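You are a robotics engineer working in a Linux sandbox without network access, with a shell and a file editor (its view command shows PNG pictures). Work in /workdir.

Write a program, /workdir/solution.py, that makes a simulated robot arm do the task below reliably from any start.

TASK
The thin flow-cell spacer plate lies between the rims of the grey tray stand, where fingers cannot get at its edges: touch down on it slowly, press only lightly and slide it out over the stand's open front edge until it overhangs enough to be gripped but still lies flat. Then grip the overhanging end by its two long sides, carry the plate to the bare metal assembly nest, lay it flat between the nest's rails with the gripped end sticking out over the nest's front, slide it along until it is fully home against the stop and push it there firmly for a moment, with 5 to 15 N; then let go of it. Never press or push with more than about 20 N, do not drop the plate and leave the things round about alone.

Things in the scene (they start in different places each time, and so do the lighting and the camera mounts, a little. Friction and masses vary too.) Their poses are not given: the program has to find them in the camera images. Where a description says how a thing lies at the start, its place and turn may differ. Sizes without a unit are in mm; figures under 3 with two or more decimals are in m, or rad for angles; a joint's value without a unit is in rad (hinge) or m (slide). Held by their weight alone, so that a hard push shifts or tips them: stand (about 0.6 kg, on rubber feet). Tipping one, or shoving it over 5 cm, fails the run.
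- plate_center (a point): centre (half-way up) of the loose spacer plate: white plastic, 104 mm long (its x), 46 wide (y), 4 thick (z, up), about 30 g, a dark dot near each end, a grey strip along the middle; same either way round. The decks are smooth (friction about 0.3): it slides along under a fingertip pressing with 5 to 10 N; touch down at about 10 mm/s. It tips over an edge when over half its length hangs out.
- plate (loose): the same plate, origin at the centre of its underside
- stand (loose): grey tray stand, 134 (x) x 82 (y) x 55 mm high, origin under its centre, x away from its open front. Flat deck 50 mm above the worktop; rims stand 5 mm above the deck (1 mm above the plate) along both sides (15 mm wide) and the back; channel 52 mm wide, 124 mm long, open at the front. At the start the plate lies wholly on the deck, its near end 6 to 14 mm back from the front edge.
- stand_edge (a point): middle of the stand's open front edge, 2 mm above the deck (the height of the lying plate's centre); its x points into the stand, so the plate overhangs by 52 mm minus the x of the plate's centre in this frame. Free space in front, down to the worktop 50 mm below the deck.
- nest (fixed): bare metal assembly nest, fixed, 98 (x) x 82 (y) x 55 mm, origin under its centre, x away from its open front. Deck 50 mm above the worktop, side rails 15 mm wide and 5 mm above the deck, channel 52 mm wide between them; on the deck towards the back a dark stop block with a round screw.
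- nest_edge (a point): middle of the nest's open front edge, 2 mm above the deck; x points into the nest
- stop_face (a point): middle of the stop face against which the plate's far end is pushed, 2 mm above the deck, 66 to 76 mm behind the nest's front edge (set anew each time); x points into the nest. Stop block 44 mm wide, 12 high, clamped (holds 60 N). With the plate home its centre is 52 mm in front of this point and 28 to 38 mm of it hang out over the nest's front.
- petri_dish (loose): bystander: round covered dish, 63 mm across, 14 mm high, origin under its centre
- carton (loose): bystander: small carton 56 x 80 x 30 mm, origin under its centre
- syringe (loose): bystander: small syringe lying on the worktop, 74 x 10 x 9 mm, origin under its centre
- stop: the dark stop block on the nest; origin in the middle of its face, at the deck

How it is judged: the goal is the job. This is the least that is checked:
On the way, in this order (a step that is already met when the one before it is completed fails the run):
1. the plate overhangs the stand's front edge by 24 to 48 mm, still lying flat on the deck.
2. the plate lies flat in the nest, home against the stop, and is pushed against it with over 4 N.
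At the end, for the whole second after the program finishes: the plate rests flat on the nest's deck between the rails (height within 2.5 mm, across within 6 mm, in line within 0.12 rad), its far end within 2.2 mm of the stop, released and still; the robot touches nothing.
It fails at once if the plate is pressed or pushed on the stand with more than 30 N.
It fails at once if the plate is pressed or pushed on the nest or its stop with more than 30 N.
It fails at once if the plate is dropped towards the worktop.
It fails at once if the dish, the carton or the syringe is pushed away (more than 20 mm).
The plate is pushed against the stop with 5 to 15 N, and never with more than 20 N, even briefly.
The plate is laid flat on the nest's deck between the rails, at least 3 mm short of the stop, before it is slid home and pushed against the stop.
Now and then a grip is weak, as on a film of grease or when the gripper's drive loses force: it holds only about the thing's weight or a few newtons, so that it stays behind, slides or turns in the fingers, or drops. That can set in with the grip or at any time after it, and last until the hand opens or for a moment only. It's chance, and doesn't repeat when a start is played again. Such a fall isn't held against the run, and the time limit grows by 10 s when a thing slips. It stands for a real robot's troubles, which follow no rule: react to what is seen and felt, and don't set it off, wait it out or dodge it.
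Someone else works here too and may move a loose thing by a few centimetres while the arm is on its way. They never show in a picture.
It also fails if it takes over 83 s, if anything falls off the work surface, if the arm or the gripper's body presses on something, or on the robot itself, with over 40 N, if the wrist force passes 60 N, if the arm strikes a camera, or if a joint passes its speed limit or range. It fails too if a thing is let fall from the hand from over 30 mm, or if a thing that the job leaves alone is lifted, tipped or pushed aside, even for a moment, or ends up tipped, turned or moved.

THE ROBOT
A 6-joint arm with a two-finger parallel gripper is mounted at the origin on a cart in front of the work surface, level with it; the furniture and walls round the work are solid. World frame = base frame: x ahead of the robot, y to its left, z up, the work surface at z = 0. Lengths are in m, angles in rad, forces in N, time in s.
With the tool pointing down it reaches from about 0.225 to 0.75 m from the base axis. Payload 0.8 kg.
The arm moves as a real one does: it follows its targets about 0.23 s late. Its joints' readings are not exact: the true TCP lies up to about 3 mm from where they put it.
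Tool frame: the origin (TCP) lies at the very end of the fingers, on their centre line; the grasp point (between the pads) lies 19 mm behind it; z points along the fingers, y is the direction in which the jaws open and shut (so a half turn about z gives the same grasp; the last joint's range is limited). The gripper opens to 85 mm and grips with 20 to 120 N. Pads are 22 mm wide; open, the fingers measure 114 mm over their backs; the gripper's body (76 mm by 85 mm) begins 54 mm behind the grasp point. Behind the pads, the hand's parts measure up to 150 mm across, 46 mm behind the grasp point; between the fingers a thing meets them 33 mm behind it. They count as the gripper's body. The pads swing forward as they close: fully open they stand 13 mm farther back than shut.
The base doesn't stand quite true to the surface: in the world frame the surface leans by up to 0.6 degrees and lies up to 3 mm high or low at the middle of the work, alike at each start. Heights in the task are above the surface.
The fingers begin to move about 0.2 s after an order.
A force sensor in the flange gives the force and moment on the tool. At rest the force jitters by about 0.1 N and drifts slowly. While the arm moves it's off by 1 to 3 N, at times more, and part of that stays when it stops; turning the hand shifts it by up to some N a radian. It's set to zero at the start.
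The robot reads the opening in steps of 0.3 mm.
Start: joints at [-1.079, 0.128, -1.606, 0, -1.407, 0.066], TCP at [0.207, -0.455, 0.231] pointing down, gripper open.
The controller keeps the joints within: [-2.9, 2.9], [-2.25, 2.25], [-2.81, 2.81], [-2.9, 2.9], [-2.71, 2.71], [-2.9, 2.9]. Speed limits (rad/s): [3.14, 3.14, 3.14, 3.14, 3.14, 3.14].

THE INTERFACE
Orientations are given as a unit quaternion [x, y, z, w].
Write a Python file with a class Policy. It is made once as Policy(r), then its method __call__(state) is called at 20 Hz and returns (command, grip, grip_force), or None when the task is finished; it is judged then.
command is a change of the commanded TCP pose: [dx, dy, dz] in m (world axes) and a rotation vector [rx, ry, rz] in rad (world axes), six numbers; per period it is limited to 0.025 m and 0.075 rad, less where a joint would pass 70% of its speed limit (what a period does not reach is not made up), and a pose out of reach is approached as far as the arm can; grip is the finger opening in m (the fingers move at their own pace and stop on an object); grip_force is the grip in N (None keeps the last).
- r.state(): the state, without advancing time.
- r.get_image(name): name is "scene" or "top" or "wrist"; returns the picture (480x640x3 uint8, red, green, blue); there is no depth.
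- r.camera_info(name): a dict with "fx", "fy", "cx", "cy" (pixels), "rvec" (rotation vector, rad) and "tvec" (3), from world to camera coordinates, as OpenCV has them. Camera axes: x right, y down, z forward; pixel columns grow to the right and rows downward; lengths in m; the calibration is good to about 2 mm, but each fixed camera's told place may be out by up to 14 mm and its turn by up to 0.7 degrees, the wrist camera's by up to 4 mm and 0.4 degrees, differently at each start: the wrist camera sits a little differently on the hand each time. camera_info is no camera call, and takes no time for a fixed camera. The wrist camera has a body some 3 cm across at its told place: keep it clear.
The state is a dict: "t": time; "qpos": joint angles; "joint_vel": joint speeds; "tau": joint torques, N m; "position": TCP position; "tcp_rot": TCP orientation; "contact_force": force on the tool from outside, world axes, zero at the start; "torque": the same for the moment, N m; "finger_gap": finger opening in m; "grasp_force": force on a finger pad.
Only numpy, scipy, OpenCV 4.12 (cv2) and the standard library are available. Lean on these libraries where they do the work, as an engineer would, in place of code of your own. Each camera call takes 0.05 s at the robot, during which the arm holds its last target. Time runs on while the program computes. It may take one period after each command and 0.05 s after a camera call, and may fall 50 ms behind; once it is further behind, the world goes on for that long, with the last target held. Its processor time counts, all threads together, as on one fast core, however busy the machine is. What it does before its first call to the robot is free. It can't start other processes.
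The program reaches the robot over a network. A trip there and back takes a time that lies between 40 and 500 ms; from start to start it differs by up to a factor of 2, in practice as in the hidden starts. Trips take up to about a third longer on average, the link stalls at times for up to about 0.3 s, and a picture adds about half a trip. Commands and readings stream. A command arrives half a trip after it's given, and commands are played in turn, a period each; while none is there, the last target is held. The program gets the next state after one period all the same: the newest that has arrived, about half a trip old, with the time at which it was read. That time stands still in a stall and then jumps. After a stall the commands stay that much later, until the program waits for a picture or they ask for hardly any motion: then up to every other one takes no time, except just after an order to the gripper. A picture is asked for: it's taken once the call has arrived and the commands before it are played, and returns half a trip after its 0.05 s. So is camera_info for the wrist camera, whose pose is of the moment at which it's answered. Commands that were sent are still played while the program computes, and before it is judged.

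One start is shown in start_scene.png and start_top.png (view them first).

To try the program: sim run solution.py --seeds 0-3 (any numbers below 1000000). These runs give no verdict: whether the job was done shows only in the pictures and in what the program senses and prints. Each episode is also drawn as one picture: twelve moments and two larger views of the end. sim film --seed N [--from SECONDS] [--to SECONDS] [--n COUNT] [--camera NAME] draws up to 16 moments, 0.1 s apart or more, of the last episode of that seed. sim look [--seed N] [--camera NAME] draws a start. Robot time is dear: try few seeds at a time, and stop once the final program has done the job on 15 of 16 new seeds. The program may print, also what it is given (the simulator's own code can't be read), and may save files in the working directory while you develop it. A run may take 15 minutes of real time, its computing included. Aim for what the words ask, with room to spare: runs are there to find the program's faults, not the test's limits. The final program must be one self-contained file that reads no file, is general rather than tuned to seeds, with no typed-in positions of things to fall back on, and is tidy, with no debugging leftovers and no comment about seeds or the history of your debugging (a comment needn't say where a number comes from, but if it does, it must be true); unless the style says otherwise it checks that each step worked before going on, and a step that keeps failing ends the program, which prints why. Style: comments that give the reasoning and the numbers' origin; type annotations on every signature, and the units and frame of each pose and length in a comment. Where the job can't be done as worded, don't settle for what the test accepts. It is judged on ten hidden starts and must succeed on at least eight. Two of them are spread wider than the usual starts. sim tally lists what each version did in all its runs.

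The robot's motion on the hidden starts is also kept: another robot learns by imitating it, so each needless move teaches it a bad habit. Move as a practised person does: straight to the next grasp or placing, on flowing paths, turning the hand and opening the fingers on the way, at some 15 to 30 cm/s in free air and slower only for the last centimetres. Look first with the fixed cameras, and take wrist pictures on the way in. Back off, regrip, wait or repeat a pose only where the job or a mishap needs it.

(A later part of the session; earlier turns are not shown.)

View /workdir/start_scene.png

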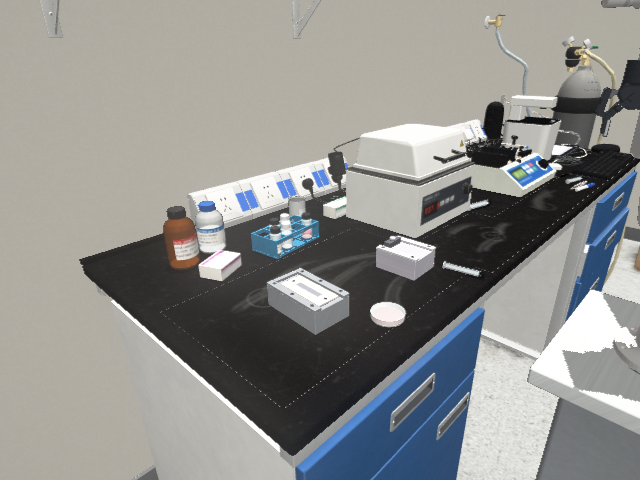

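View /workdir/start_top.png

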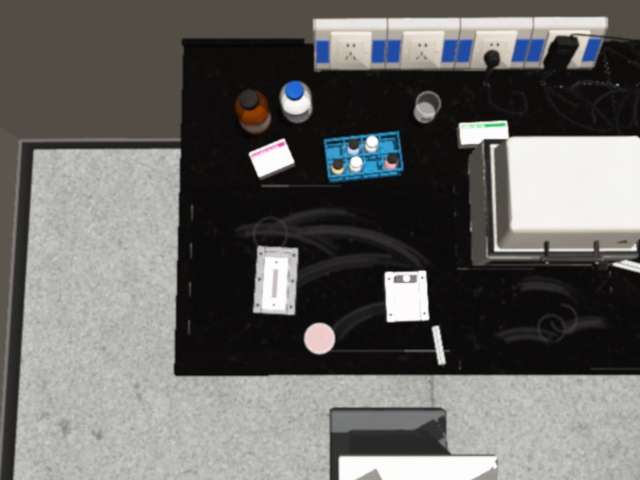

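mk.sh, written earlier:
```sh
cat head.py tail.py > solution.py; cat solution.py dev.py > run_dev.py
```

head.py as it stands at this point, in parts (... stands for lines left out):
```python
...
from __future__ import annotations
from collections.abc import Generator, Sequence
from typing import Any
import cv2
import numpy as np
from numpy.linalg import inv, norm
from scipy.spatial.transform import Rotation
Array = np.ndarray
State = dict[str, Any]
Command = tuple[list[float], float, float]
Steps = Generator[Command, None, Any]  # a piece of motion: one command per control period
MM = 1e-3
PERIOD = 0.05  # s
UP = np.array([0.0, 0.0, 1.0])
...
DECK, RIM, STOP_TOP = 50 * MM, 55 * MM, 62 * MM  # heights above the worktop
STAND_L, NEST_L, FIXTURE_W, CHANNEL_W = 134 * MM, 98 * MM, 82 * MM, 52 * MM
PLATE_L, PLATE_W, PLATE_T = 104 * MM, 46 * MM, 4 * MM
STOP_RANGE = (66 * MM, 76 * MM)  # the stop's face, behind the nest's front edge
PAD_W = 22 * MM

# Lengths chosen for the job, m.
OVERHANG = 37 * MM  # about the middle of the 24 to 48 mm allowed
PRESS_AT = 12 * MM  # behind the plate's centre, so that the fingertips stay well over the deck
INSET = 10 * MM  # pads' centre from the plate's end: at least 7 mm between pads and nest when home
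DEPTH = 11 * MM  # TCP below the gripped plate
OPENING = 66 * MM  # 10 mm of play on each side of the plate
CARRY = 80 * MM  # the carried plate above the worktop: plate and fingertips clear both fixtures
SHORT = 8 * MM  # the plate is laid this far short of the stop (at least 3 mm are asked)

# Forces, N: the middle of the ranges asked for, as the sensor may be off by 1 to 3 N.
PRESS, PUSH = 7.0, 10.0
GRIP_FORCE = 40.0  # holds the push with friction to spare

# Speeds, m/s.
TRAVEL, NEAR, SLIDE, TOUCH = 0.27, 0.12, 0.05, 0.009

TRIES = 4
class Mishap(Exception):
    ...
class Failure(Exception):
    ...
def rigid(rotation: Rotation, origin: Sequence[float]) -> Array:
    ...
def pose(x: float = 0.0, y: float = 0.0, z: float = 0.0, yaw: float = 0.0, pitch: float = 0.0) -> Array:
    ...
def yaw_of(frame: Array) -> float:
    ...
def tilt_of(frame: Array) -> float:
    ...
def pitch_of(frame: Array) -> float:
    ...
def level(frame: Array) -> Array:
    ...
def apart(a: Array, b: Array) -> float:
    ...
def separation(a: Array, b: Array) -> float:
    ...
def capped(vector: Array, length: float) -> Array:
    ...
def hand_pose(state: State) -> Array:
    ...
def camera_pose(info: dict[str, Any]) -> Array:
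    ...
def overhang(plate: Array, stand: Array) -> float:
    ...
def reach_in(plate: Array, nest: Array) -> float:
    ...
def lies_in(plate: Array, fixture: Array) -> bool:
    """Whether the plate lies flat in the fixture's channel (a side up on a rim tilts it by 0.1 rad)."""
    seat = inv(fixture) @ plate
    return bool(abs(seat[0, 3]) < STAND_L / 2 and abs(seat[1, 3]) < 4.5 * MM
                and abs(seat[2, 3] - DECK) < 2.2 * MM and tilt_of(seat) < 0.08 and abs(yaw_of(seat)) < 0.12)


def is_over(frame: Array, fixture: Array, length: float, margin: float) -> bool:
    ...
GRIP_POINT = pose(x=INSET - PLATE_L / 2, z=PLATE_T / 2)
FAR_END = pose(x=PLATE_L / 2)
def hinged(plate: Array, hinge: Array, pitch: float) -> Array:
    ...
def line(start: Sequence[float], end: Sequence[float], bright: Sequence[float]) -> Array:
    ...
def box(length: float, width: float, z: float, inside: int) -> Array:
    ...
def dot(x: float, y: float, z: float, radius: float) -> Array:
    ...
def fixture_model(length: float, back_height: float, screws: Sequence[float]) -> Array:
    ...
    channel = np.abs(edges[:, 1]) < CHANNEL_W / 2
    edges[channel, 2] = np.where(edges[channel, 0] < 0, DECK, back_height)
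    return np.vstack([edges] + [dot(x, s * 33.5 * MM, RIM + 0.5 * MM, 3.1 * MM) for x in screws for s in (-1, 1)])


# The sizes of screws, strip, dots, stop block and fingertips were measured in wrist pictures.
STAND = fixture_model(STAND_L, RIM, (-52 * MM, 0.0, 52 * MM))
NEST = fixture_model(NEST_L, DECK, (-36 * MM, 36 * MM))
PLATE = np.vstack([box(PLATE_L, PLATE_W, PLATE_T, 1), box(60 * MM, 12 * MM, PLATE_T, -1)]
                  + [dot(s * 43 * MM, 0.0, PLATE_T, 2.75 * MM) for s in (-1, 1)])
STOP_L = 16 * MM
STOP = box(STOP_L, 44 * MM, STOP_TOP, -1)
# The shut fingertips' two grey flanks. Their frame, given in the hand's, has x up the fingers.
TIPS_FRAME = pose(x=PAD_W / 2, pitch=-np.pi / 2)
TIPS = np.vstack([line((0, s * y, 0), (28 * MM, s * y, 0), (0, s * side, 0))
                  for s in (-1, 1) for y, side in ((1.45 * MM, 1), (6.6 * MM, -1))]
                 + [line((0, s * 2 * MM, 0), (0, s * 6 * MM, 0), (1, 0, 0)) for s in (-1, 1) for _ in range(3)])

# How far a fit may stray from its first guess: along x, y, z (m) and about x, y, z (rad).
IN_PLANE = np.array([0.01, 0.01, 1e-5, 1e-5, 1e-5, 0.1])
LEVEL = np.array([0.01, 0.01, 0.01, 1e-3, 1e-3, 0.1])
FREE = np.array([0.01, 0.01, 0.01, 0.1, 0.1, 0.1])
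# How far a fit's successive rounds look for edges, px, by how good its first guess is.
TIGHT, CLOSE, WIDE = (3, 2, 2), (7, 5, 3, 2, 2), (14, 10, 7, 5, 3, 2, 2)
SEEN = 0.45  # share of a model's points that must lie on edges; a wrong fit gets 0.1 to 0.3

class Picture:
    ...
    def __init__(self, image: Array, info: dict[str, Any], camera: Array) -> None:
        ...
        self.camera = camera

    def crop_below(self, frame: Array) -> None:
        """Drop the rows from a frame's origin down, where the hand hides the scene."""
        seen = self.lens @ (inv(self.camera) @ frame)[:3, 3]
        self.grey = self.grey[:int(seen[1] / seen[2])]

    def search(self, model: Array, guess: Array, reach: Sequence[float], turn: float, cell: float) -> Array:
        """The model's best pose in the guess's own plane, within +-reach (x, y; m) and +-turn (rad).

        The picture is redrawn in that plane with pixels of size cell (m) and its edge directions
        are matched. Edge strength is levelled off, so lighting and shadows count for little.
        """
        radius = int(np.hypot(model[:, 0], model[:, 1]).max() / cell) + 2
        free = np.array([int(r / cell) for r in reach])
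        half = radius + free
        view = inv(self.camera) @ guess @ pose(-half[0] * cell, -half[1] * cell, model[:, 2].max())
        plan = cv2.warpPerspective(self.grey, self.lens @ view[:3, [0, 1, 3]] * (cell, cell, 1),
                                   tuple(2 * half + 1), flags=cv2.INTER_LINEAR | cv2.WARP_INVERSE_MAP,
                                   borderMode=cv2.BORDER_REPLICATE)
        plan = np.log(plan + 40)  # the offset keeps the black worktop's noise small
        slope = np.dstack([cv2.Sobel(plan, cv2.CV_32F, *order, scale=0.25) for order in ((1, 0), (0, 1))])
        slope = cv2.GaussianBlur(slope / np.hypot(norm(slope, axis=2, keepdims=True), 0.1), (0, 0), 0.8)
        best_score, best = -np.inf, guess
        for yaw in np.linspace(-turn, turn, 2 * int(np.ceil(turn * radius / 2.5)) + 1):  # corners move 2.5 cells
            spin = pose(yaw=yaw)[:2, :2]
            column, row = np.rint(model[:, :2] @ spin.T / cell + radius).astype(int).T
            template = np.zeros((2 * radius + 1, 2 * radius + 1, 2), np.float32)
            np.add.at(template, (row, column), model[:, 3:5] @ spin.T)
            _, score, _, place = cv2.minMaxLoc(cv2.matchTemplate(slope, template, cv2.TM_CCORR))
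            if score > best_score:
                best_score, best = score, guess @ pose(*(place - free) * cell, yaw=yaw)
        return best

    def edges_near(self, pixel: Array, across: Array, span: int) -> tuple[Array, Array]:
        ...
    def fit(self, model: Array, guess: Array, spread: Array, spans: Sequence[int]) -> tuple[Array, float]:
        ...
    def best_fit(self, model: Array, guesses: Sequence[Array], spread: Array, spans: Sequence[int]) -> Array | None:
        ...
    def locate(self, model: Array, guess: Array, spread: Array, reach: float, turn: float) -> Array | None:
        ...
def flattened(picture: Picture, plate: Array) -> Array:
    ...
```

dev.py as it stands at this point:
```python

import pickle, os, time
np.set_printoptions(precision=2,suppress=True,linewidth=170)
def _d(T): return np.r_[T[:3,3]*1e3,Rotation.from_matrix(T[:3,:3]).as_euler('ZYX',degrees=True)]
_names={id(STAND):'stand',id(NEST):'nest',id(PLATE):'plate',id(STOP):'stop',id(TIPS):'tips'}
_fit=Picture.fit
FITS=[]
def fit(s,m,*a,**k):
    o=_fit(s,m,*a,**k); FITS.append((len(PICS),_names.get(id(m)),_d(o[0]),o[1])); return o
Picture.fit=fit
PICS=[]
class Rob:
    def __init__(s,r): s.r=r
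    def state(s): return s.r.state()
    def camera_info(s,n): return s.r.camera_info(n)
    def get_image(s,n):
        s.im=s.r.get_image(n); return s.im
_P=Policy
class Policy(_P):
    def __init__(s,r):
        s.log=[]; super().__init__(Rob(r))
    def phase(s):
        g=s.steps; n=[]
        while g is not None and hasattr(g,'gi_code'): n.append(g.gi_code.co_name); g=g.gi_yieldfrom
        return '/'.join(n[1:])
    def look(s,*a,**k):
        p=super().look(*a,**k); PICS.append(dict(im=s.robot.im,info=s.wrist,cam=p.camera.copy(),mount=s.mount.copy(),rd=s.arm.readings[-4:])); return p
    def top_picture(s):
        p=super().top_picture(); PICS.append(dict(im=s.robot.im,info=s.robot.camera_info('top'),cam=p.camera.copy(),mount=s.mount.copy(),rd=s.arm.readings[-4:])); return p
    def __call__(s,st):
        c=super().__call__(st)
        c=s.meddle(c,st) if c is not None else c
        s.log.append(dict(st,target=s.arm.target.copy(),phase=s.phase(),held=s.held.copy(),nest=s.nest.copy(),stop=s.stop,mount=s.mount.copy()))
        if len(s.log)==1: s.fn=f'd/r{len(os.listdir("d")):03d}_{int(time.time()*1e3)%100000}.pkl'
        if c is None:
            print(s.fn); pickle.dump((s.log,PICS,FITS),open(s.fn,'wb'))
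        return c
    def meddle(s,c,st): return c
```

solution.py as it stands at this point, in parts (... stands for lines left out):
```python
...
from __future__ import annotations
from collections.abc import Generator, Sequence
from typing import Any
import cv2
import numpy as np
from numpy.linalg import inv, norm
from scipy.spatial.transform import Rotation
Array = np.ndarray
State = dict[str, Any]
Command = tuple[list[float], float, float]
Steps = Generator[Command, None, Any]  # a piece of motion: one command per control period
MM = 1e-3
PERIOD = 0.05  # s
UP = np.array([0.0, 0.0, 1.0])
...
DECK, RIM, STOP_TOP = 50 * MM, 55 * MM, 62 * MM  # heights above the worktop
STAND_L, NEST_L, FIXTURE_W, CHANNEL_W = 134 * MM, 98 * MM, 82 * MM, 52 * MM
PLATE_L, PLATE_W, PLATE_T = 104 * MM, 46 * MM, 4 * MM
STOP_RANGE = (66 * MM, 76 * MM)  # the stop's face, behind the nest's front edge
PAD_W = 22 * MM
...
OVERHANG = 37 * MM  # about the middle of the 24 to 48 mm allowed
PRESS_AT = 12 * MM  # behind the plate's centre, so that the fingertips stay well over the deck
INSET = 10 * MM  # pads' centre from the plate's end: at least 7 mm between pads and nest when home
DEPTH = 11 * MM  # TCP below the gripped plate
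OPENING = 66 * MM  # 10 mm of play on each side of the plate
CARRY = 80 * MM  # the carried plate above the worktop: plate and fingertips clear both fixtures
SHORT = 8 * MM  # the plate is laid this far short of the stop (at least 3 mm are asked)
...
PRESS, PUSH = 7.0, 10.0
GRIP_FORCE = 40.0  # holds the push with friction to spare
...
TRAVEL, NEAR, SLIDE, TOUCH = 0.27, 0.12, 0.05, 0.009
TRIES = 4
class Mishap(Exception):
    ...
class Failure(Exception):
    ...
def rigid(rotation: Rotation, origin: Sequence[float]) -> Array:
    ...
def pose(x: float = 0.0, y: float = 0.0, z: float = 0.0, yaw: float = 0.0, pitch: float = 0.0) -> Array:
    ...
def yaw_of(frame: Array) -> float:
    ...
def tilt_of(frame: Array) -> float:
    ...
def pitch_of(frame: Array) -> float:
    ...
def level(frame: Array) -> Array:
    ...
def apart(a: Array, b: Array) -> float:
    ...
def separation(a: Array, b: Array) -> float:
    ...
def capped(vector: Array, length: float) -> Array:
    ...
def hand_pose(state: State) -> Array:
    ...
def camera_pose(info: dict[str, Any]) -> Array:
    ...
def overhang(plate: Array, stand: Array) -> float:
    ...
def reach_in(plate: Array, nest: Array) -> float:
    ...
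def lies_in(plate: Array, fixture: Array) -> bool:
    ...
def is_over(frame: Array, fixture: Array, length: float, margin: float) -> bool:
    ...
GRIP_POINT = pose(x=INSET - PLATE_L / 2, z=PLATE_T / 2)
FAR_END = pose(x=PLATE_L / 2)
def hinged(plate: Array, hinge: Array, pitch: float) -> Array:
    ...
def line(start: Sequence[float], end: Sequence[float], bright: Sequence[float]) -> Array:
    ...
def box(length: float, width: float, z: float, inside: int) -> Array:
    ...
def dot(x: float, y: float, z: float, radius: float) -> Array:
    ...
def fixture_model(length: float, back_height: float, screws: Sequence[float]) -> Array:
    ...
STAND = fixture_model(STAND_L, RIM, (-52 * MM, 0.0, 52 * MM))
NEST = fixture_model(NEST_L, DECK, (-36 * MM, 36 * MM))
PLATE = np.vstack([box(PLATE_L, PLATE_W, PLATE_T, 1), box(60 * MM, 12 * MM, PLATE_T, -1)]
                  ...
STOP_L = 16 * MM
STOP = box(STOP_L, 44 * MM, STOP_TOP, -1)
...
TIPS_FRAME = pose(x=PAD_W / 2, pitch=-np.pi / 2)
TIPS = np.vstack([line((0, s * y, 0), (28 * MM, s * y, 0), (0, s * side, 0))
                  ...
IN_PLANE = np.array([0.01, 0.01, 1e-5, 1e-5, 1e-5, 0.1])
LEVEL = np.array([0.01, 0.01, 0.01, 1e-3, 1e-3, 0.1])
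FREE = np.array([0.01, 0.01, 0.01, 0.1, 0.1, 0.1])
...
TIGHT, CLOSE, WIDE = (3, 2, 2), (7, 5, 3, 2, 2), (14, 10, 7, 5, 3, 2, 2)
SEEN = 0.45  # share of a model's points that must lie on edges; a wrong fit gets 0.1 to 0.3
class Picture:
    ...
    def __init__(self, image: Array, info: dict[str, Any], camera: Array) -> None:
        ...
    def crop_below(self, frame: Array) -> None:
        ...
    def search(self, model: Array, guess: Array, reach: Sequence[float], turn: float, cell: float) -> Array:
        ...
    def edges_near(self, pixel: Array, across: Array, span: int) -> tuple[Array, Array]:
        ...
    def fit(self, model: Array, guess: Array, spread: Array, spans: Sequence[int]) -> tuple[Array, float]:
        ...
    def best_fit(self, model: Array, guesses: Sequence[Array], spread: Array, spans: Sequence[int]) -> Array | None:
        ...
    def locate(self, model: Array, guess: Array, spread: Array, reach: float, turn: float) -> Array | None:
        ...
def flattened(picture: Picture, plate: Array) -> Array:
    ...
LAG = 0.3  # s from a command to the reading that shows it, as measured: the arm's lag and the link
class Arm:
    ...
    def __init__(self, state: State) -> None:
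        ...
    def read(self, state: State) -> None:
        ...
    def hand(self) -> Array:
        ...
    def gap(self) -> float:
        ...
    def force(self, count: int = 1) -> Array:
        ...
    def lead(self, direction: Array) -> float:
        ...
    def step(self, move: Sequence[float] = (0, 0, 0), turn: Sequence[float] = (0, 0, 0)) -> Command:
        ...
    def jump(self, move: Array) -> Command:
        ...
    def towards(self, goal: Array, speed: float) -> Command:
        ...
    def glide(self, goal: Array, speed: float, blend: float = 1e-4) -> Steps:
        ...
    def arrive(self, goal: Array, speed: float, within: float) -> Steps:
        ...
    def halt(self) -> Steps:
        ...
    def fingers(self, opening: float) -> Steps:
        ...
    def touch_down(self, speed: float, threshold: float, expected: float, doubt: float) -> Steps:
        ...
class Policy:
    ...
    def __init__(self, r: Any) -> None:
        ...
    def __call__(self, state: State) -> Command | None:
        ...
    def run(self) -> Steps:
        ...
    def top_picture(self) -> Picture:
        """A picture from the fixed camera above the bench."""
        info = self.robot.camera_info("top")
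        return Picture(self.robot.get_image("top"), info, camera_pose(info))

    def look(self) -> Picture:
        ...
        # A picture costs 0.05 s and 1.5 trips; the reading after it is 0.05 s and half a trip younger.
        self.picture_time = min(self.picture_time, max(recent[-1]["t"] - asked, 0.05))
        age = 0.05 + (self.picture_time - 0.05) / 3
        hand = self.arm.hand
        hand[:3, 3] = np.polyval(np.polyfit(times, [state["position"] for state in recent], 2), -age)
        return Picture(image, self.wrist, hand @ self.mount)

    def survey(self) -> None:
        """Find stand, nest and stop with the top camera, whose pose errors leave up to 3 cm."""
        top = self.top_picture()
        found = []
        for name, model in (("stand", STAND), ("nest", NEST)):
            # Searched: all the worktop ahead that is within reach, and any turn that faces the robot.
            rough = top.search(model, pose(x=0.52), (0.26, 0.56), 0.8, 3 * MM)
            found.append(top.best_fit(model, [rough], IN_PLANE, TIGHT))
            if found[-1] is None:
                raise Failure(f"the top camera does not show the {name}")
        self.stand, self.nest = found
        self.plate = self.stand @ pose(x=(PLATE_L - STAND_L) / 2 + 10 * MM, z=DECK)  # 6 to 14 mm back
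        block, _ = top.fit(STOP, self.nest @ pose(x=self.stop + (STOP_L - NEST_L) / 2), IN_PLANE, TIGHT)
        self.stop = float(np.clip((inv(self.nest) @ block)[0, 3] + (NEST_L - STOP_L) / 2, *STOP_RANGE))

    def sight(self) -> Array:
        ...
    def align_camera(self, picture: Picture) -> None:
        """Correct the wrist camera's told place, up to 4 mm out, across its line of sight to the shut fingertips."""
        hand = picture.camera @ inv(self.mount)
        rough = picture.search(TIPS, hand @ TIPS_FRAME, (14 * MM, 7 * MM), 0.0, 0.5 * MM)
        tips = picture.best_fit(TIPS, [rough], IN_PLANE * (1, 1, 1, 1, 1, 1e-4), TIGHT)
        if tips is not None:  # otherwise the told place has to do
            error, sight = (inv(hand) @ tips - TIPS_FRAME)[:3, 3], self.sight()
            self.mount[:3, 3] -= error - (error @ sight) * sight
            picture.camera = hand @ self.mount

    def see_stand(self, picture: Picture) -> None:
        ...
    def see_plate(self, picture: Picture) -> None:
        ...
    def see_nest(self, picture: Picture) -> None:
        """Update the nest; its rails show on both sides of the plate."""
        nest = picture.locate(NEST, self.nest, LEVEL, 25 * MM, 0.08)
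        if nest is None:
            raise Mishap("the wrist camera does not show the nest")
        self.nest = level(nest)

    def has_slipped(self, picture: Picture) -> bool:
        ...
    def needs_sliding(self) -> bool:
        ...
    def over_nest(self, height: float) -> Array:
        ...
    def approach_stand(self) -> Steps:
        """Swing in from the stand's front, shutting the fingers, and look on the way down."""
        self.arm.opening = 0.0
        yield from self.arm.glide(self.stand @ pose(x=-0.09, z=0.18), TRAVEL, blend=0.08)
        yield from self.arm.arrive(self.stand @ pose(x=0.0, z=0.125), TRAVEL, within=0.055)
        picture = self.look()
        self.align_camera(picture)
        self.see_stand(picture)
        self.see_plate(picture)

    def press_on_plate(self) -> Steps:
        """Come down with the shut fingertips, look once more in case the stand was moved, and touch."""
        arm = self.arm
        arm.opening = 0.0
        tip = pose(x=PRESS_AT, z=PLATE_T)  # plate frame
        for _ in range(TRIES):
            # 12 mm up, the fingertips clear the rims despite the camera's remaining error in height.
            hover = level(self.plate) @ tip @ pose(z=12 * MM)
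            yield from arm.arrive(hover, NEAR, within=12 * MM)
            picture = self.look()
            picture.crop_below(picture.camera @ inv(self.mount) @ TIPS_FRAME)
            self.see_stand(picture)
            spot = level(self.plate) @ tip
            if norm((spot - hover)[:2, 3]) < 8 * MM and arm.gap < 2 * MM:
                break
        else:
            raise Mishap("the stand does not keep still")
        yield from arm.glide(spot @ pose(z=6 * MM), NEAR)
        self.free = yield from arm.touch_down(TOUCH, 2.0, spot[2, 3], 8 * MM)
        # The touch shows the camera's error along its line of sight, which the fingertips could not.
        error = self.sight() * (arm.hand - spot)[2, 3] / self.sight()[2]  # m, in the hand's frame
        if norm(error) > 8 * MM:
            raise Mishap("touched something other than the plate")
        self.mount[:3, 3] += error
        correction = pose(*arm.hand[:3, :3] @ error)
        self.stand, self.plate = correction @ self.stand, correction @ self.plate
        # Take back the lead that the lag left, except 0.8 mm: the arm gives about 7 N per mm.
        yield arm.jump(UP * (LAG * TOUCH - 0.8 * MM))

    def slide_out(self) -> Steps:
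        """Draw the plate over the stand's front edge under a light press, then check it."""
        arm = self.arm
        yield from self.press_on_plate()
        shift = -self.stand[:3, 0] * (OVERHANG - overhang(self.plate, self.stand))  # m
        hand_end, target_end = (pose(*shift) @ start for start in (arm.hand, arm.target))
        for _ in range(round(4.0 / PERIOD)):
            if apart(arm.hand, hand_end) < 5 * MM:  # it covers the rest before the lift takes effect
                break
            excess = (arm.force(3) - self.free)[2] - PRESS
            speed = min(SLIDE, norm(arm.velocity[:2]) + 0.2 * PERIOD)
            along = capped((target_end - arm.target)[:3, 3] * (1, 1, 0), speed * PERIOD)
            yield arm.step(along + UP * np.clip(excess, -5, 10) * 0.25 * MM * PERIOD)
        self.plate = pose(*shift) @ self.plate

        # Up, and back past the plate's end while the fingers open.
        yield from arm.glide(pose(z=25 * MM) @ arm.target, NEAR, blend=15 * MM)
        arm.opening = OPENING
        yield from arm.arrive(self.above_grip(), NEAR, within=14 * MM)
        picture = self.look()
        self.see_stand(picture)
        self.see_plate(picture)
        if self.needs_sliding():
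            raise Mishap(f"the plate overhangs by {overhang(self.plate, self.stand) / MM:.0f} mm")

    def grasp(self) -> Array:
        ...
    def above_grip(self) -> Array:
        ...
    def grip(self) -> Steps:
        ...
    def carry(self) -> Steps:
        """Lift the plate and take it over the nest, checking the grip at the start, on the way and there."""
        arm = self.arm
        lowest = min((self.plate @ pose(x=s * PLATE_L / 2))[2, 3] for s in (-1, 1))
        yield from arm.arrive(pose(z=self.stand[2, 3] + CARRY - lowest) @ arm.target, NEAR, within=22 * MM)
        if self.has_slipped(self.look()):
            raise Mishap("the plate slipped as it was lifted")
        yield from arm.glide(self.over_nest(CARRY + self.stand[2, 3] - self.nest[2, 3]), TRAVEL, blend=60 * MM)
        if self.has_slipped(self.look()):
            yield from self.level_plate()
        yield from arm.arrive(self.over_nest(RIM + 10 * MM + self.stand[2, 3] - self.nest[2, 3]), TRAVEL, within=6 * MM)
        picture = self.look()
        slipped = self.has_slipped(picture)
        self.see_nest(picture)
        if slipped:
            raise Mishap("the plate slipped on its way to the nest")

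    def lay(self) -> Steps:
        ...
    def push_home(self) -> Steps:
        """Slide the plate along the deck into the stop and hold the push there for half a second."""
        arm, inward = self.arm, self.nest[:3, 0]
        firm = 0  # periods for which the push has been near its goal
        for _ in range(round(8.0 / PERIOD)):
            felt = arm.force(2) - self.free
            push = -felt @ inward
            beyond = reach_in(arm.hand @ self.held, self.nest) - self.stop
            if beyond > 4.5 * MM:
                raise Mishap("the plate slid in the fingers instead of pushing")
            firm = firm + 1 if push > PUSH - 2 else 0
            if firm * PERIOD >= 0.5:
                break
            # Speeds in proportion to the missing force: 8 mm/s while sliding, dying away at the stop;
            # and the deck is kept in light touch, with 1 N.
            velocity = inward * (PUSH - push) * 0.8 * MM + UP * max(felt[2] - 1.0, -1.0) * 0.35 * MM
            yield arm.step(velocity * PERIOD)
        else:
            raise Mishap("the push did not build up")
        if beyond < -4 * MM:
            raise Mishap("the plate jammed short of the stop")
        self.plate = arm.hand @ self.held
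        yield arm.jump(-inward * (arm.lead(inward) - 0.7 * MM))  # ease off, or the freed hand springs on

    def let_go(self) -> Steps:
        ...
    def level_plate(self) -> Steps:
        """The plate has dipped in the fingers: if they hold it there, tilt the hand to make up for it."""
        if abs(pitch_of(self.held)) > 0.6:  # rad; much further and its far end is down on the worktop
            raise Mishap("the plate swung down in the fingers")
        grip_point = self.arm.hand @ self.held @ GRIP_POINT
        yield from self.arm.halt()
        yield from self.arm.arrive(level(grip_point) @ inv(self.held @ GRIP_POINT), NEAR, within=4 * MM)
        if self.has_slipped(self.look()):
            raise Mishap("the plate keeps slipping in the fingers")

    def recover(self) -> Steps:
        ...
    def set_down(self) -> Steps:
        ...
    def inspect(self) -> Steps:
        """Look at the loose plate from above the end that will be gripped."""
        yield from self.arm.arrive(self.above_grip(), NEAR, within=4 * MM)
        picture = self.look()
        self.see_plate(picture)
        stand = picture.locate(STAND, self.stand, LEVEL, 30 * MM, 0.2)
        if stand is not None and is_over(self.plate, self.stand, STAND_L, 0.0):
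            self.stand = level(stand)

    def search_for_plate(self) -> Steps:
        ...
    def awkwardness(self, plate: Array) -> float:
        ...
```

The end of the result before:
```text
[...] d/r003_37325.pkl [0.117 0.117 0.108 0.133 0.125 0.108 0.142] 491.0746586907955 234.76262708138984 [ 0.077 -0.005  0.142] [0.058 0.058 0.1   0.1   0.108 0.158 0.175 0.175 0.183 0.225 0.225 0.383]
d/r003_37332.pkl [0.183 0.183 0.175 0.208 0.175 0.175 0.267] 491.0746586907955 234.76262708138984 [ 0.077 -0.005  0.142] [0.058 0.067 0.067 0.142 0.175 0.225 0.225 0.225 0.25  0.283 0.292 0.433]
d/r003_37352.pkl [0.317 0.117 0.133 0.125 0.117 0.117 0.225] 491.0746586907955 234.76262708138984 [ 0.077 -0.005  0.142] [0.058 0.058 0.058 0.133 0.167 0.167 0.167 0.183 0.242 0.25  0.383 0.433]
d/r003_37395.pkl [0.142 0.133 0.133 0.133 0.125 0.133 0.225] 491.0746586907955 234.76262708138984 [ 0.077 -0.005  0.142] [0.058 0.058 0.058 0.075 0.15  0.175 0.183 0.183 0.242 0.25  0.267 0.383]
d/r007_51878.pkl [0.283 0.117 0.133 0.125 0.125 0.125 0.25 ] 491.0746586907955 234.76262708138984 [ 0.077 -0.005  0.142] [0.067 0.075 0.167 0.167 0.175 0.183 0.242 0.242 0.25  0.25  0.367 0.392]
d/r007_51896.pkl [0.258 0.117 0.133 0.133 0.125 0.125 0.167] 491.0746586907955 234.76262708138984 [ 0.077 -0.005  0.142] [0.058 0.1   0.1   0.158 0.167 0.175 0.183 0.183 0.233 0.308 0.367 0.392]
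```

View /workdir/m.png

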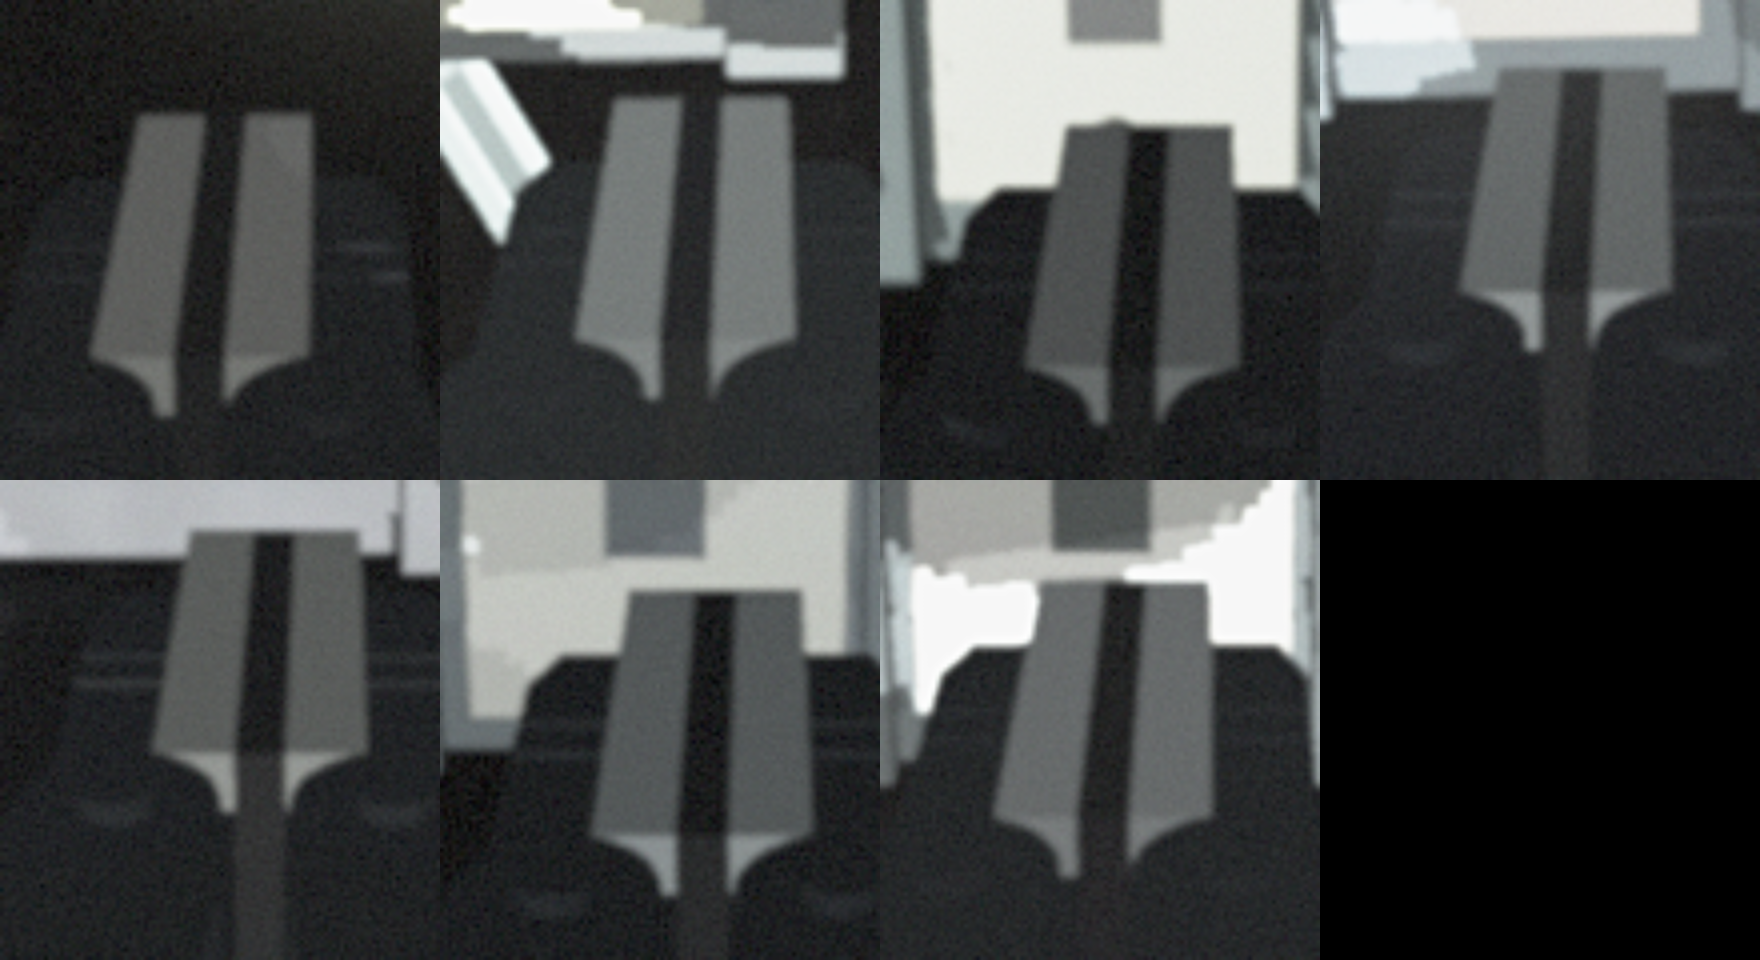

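```bash
cd /workdir; python3 - <<'E'
import pickle,glob,cv2,numpy as np
np.set_printoptions(precision=1,suppress=True,linewidth=200)
O=[];Q=[];B=[]
for f in sorted(glob.glob('d/r00[37]*')):
    log,pics,fits=pickle.load(open(f,'rb'))
    O.append(pics[6]['im'][:400,160:480,::-1]);Q.append(pics[7]['im'][:400,160:480,::-1]);B.append(pics[2]['im'][:400,160:480,::-1])
    p=[l for l in log if l['phase']=='push_home']; x=log[-1]['nest'][:3,0]
    print(f,log[-1]['nest'][:2,3]*1e3,[(round(1e3*(l['target'][:3,3]-l['position'])@x,1),round(-(l['contact_force']-p[20]['contact_force'])@x,1)) for l in p[-18::2]].__repr__().replace('np.float64',''))
cv2.imwrite('m.png',np.vstack([np.hstack(B),np.hstack(O),np.hstack(Q)]))
E
```

View /workdir/m.png

```text
d/r003_37325.pkl [508.2 336.3] [((2.4), (-0.8)), ((2.6), (0.6)), ((3.2), (3.2)), ((3.5), (6.3)), ((3.6), (8.6)), ((3.6), (10.3)), ((3.5), (10.8)), ((3.4), (11.3)), ((3.2), (11.1))]
d/r003_37332.pkl [590.2  95.6] [((2.5), (-0.2)), ((2.6), (0.7)), ((3.2), (2.4)), ((3.6), (6.2)), ((3.7), (8.0)), ((3.7), (10.3)), ((3.6), (11.5)), ((3.4), (11.7)), ((3.2), (11.6))]
d/r003_37352.pkl [628.9  47. ] [((2.5), (-0.2)), ((2.6), (2.2)), ((3.2), (4.1)), ((3.5), (7.1)), ((3.7), (9.8)), ((3.6), (11.5)), ((3.5), (12.7)), ((3.3), (12.5)), ((3.2), (12.6))]
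d/r003_37395.pkl [532.6 273.1] [((2.3), (-0.1)), ((2.8), (1.2)), ((3.3), (4.1)), ((3.6), (7.5)), ((3.8), (9.3)), ((3.8), (10.4)), ((3.7), (11.3)), ((3.6), (11.7)), ((3.4), (11.5))]
d/r007_51878.pkl [596.2  77.7] [((3.1), (0.1)), ((3.7), (1.0)), ((4.4), (1.9)), ((4.9), (5.6)), ((5.0), (8.8)), ((5.0), (11.2)), ((4.8), (13.8)), ((4.4), (16.2)), ((3.9), (16.7))]
d/r007_51896.pkl [514.9 371.3] [((2.4), (0.4)), ((2.3), (0.0)), ((2.9), (2.6)), ((3.3), (5.9)), ((3.5), (8.0)), ((3.5), (9.7)), ((3.4), (11.0)), ((3.3), (11.5)), ((3.1), (11.3))]
```

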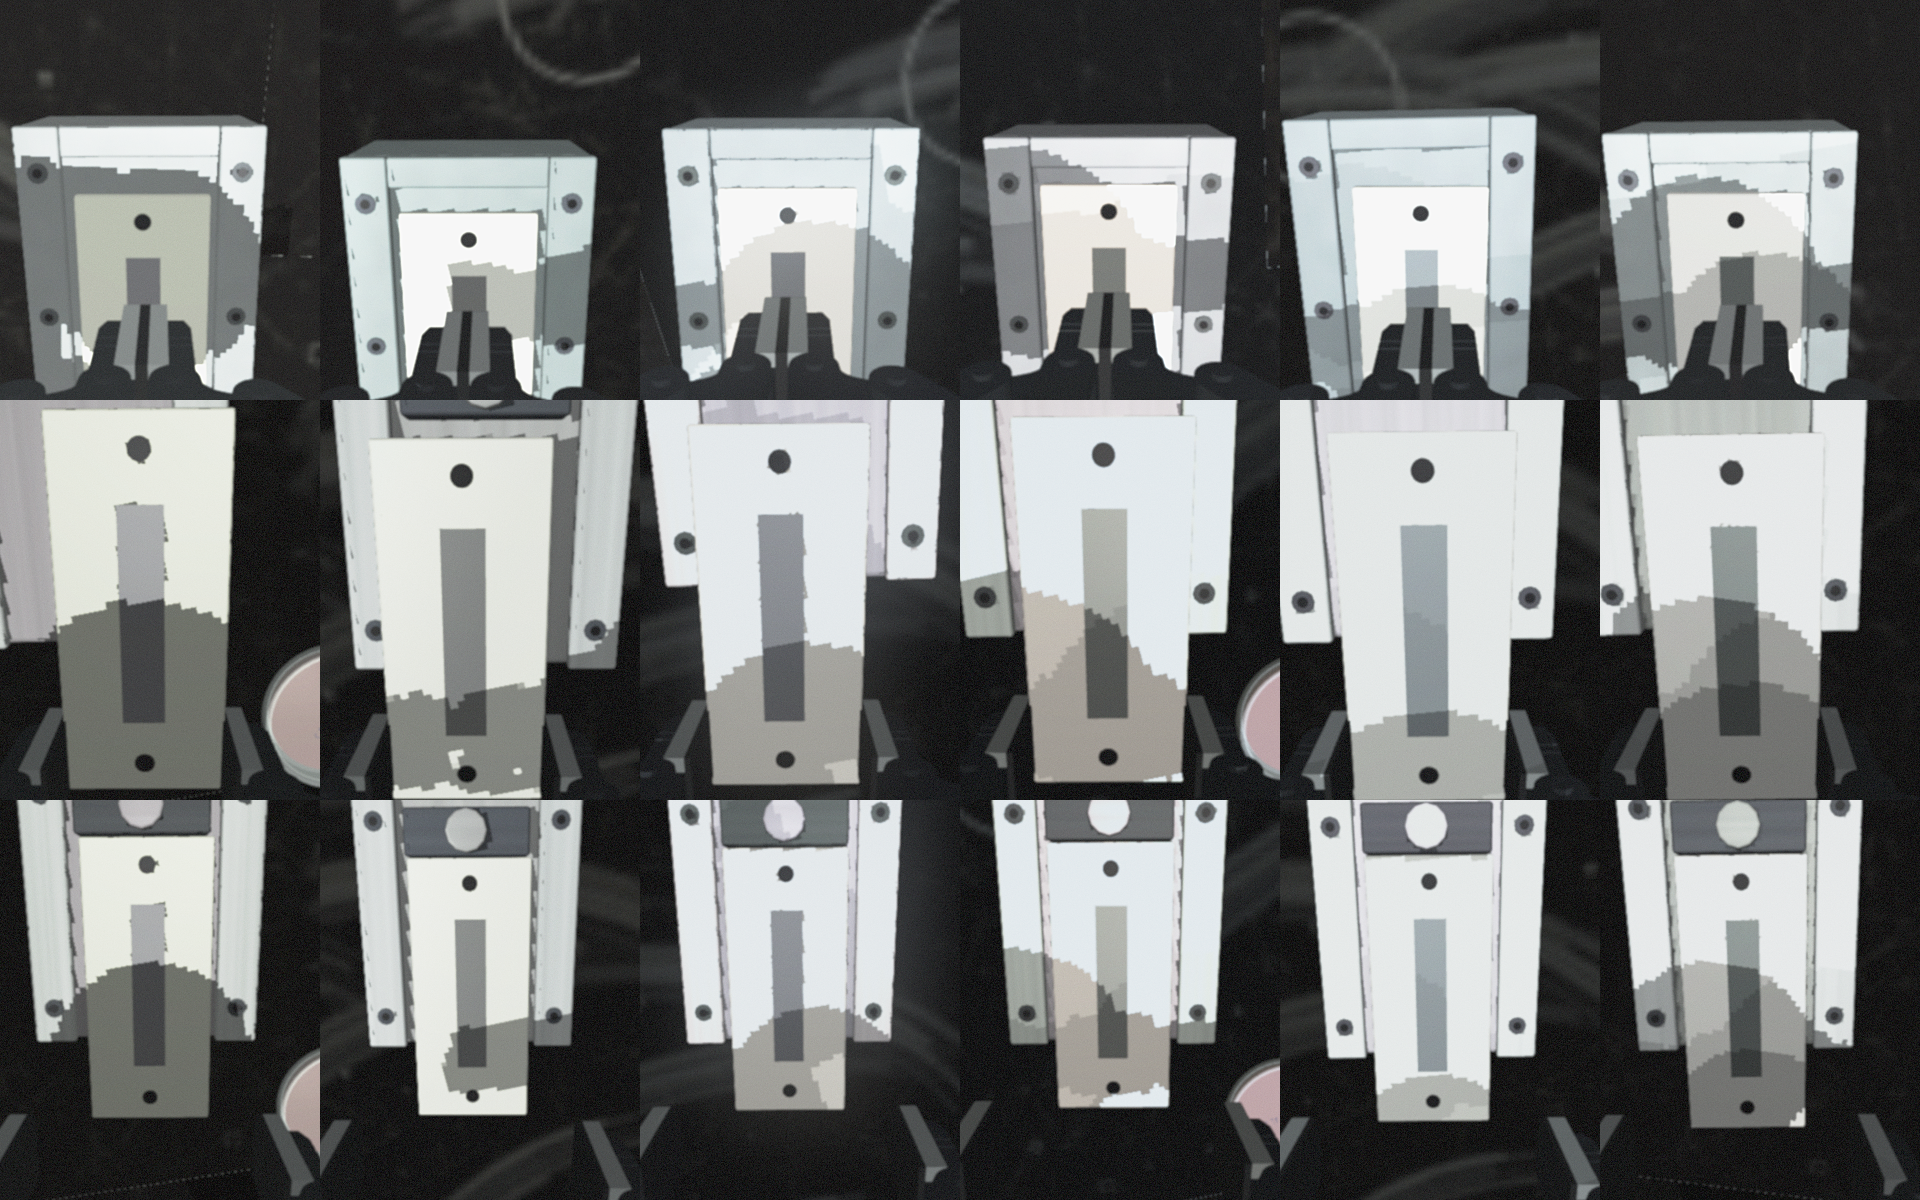

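```bash
cd /workdir; python3 - <<'E'
def sub(s,a,b):
    assert s.count(a)==1,(s.count(a),a); return s.replace(a,b)
h=open('head.py').read(); t=open('tail.py').read()
h=sub(h,'''INSET = 10 * MM  # pads' centre from the plate's end: at least 7 mm between pads and nest when home
DEPTH = 11 * MM''','''INSET = 8 * MM  # pads' centre from the plate's end: at least 9 mm between pads and nest when home
DEPTH = 10 * MM''')
h=sub(h,'SHORT = 8 * MM','SHORT = 7 * MM')
h=sub(h,'PRESS, PUSH = 7.0, 10.0','PRESS, PUSH = 7.0, 9.5')
h=sub(h,'< 2.2 * MM and tilt','< 3 * MM and tilt')
h=h[:h.index("# The shut fingertips' two")]+'''# The shut fingertips show two grey flanks with a dark seam between them, the one model here.
# Their frame, given in the hand's, lies in the flanks at their very end, with x up the fingers.
TIPS_FRAME = pose(x=PAD_W / 2, pitch=-np.pi / 2)
SEAM = np.vstack([line((8 * MM, s * 1.45 * MM, 0), (24 * MM, s * 1.45 * MM, 0), (0, s, 0)) for s in (-1, 1)])
'''+h[h.index("\n# How far a fit may stray"):]
h=sub(h,'''NEST = fixture_model(NEST_L, DECK, (-36 * MM, 36 * MM))
''','''NEST = fixture_model(NEST_L, DECK, (-36 * MM, 36 * MM))
RAILS = NEST[NEST[:, 2] > DECK]  # what the plate does not hide of it
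''')
h=sub(h,'''        view = inv(self.camera) @ guess @ pose(-half[0] * cell, -half[1] * cell, model[:, 2].max())
        plan = cv2.warpPerspective(self.grey, self.lens @ view[:3, [0, 1, 3]] * (cell, cell, 1),
                                   tuple(2 * half + 1), flags=cv2.INTER_LINEAR | cv2.WARP_INVERSE_MAP,
                                   borderMode=cv2.BORDER_REPLICATE)
''','''        plan = self.plan(guess @ pose(z=model[:, 2].max()), radius + free, cell)
''')
h=sub(h,'''        half = radius + free
''','')
h=sub(h,'''    def search(self''','''    def plan(self, frame: Array, half: Sequence[int], cell: float) -> Array:
        """The picture redrawn in a frame's x-y plane, half (x, y) pixels of size cell (m) to each side."""
        view = inv(self.camera) @ frame @ pose(-half[0] * cell, -half[1] * cell)
        return cv2.warpPerspective(self.grey, self.lens @ view[:3, [0, 1, 3]] * (cell, cell, 1),
                                   (2 * half[0] + 1, 2 * half[1] + 1), borderMode=cv2.BORDER_REPLICATE,
                                   flags=cv2.INTER_LINEAR | cv2.WARP_INVERSE_MAP)

    def search(self''')
h=sub(h,'''        The picture is redrawn in that plane with pixels of size cell (m) and its edge directions
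        are matched. Edge strength is levelled off, so lighting and shadows count for little.
''','''        Edge directions are matched on a grid of size cell (m). Their strength is levelled off, so
        lighting and shadows count for little.
''')
h=h.rstrip()+'''


def find_fingertips(picture: Picture, guess: Array) -> Array | None:
    """Where the shut fingertips' frame appears to be, within the guess's plane; None if not seen."""
    rough = picture.search(SEAM, guess, (0.0, 7 * MM), 0.0, 0.5 * MM)
    tips = picture.best_fit(SEAM, [rough], SIDEWAYS, TIGHT)
    if tips is None:
        return None
    # Whatever lies behind them, the fingers end where the contrast of flanks and seam does.
    cell, half = 0.25 * MM, (72, 20)
    plan = picture.plan(tips, half, cell)
    across = np.abs(np.arange(-half[1], half[1] + 1)) * cell
    contrast = (plan[across > 3 * MM].mean(axis=0) - plan[across < 0.7 * MM].mean(axis=0))[::-1]
    usual = np.median(contrast[:20])
    ended = np.flatnonzero(np.abs(contrast - usual) > usual / 2)
    return tips @ pose(x=(half[0] - ended[0]) * cell) if len(ended) and ended[0] > 20 else tips


'''
h=sub(h,'''IN_PLANE =''','''SIDEWAYS = np.array([1e-5, 0.01, 1e-5, 1e-5, 1e-5, 1e-5])
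IN_PLANE =''')
t=sub(t,'''        rough = picture.search(TIPS, hand @ TIPS_FRAME, (14 * MM, 7 * MM), 0.0, 0.5 * MM)
        tips = picture.best_fit(TIPS, [rough], IN_PLANE * (1, 1, 1, 1, 1, 1e-4), TIGHT)
''','''        tips = find_fingertips(picture, hand @ TIPS_FRAME)
''')
a=t.index('    def top_picture'); b=t.index('    def survey')
t=t[:a]+'''    def image(self, camera: str) -> tuple[Array, float]:
        """A camera's image and the time (s) that getting it took."""
        asked = self.robot.state()["t"]
        image = self.robot.get_image(camera)
        self.arm.read(self.robot.state())
        took = max(self.arm.readings[-1]["t"] - asked, 0.05)
        self.picture_time = min(self.picture_time, took)
        return image, took

    def look(self, exact: bool = False) -> Picture:
        """A wrist picture, posed where the moving hand was when it was taken.

        If the link stalled, that moment is in doubt; an exact picture is then taken again.
        """
        for _ in range(TRIES):
            image, took = self.image("wrist")
            recent = self.arm.readings[-3:]
            times = np.array([state["t"] for state in recent]) - recent[-1]["t"]
            course = np.polyfit(times, [state["position"] for state in recent], 2)
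            # A picture costs 0.05 s and 1.5 trips; the reading after it is 0.05 s and half a trip younger.
            age = 0.05 + (self.picture_time - 0.05) / 3
            latest, earliest = (np.polyval(course, -age - delay) for delay in (0.0, took - self.picture_time))
            if not exact or norm(latest - earliest) < 2.5 * MM:
                break
        hand = self.arm.hand
        hand[:3, 3] = latest
        return Picture(image, self.wrist, hand @ self.mount)

'''+t[b:]
t=sub(t,'''        top = self.top_picture()
''','''        info = self.robot.camera_info("top")
        top = Picture(self.image("top")[0], info, camera_pose(info))
''')
t=sub(t,'''picture.locate(NEST, self.nest, LEVEL, 25 * MM, 0.08)''','''picture.locate(RAILS, self.nest, LEVEL, 60 * MM, 0.06)''')
t=sub(t,'''        self.align_camera(picture)
        self.see_stand(picture)
''','''        self.align_camera(picture)
        rough = self.stand
        self.see_stand(picture)
        self.nest = pose(*(self.stand - rough)[:3, 3]) @ self.nest  # the top camera errs alike for both
''')
t=sub(t,'''            picture = self.look()
            picture.crop_below''','''            picture = self.look(exact=True)
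            picture.crop_below''')
t=sub(t,'''        self.stand, self.plate = correction @ self.stand, correction @ self.plate
''','''        self.stand, self.plate = correction @ self.stand, correction @ self.plate
        self.nest[2, 3] = self.stand[2, 3]  # both are on the worktop
''')
t=sub(t,'''        for _ in range(round(4.0 / PERIOD)):
            if apart''','''        for period in range(round(4.0 / PERIOD)):
            if apart''')
t=sub(t,'''            excess = (arm.force(3) - self.free)[2] - PRESS
''','''            # The press eases by about 4 N as the plate gets going, so until then it is fed.
            excess = (arm.force(3) - self.free)[2] - PRESS if period * PERIOD > 0.6 else -2.0
''')
t=sub(t,'''        yield from arm.arrive(self.above_grip(), NEAR, within=14 * MM)
        picture = self.look()''','''        yield from arm.arrive(self.above_grip(), NEAR, within=14 * MM)
        picture = self.look(exact=True)''')
a=t.index('        yield from arm.glide(self.over_nest(CARRY +'); b=t.index('    def lay(')
t=t[:a]+'''        yield from arm.glide(self.over_nest(CARRY), TRAVEL, blend=60 * MM)
        if self.has_slipped(self.look()):
            yield from self.level_plate()
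        for _ in range(TRIES):
            hover = self.over_nest(STOP_TOP + 8 * MM)
            yield from arm.arrive(hover, TRAVEL, within=6 * MM)
            picture = self.look(exact=True)
            slipped = self.has_slipped(picture)
            self.see_nest(picture)
            if slipped:
                raise Mishap("the plate slipped on its way to the nest")
            if apart(hover, self.over_nest(STOP_TOP + 8 * MM)) < 14 * MM:  # or the plate hid a rail
                return
        raise Mishap("cannot line up with the nest")

'''+t[b:]
t=sub(t,'if beyond > 4.5 * MM','if beyond > 5 * MM')
t=sub(t,'''            # Speeds in proportion to the missing force: 8 mm/s while sliding, dying away at the stop;
            # and the deck is kept in light touch, with 1 N.
            velocity = inward * (PUSH - push) * 0.8 * MM + UP * max(felt[2] - 1.0, -1.0) * 0.35 * MM
            yield arm.step(velocity * PERIOD)
''','''            # The speed follows the missing force: about 8 mm/s while sliding, dying away at the stop.
            # The arm gives 3.5 N per mm this way, so beyond a lead of 2.9 mm the target only creeps,
            # lest late readings let the push overshoot.
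            room = max(2.9 * MM - arm.lead(inward), 0.6 * MM * PERIOD)
            advance = min((PUSH - push) * 0.8 * MM * PERIOD, room)
            rise = max(felt[2] - 1.0, -1.0) * 0.35 * MM * PERIOD  # keeps the deck in touch with 1 N
            yield arm.step(inward * advance + UP * rise)
''')
t=sub(t,'(arm.lead(inward) - 0.7 * MM))','arm.lead(inward))')
t=sub(t,'''within=4 * MM)
        picture = self.look()
        self.see_plate''','''within=4 * MM)
        picture = self.look(exact=True)
        self.see_plate''')
open('head.py','w').write(h); open('tail.py','w').write(t)
d=open('dev.py').read()
d=d.replace("id(TIPS):'tips'","id(SEAM):'seam',id(RAILS):'nest'")
a=d.index('    def top_picture'); b=d.index('    def __call__')
d=d[:a]+'''    def image(s,c):
        o=super().image(c)
        if c=='top': i=s.robot.camera_info('top'); PICS.append(dict(im=o[0],info=i,cam=camera_pose(i),mount=s.mount.copy(),rd=s.arm.readings[-4:]))
        return o
'''+d[b:]
open('dev.py','w').write(d)
E
sh mk.sh; cat > t2.py <<'E'
from solution import *
import pickle,glob
np.set_printoptions(precision=1,suppress=True,linewidth=200)
for f in sorted(glob.glob('d/r0*')):
    log,pics,fits=pickle.load(open(f,'rb')); o=[]
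    for q in pics[1:3]:
        m=pics[1]['mount']; p=Picture(q['im'],q['info'],m); t=find_fingertips(p,TIPS_FRAME); o.append((t-TIPS_FRAME)[:3,3]*1e3)
    print(f,*o)
E
python3 t2.py
```

```text
d/r002_67884.pkl [0.  2.7 6.2] [0.  2.7 5.2]
d/r003_37325.pkl [0.  0.  3.2] [0.  0.  3.5]
d/r003_37332.pkl [-0.  -0.6  9. ] [-0.  -0.7  7.5]
d/r003_37352.pkl [ 0.   0.2 -1.5] [ 0.   0.2 -2.3]
d/r003_37395.pkl [ 0.  -0.6 -4.8] [ 0.  -0.6 -5.3]
d/r007_51878.pkl [ 0.  -1.   6.2] [  0.   -1.1 -11.5]
d/r007_51896.pkl [0.  1.3 4.2] [0.  1.3 3. ]
```

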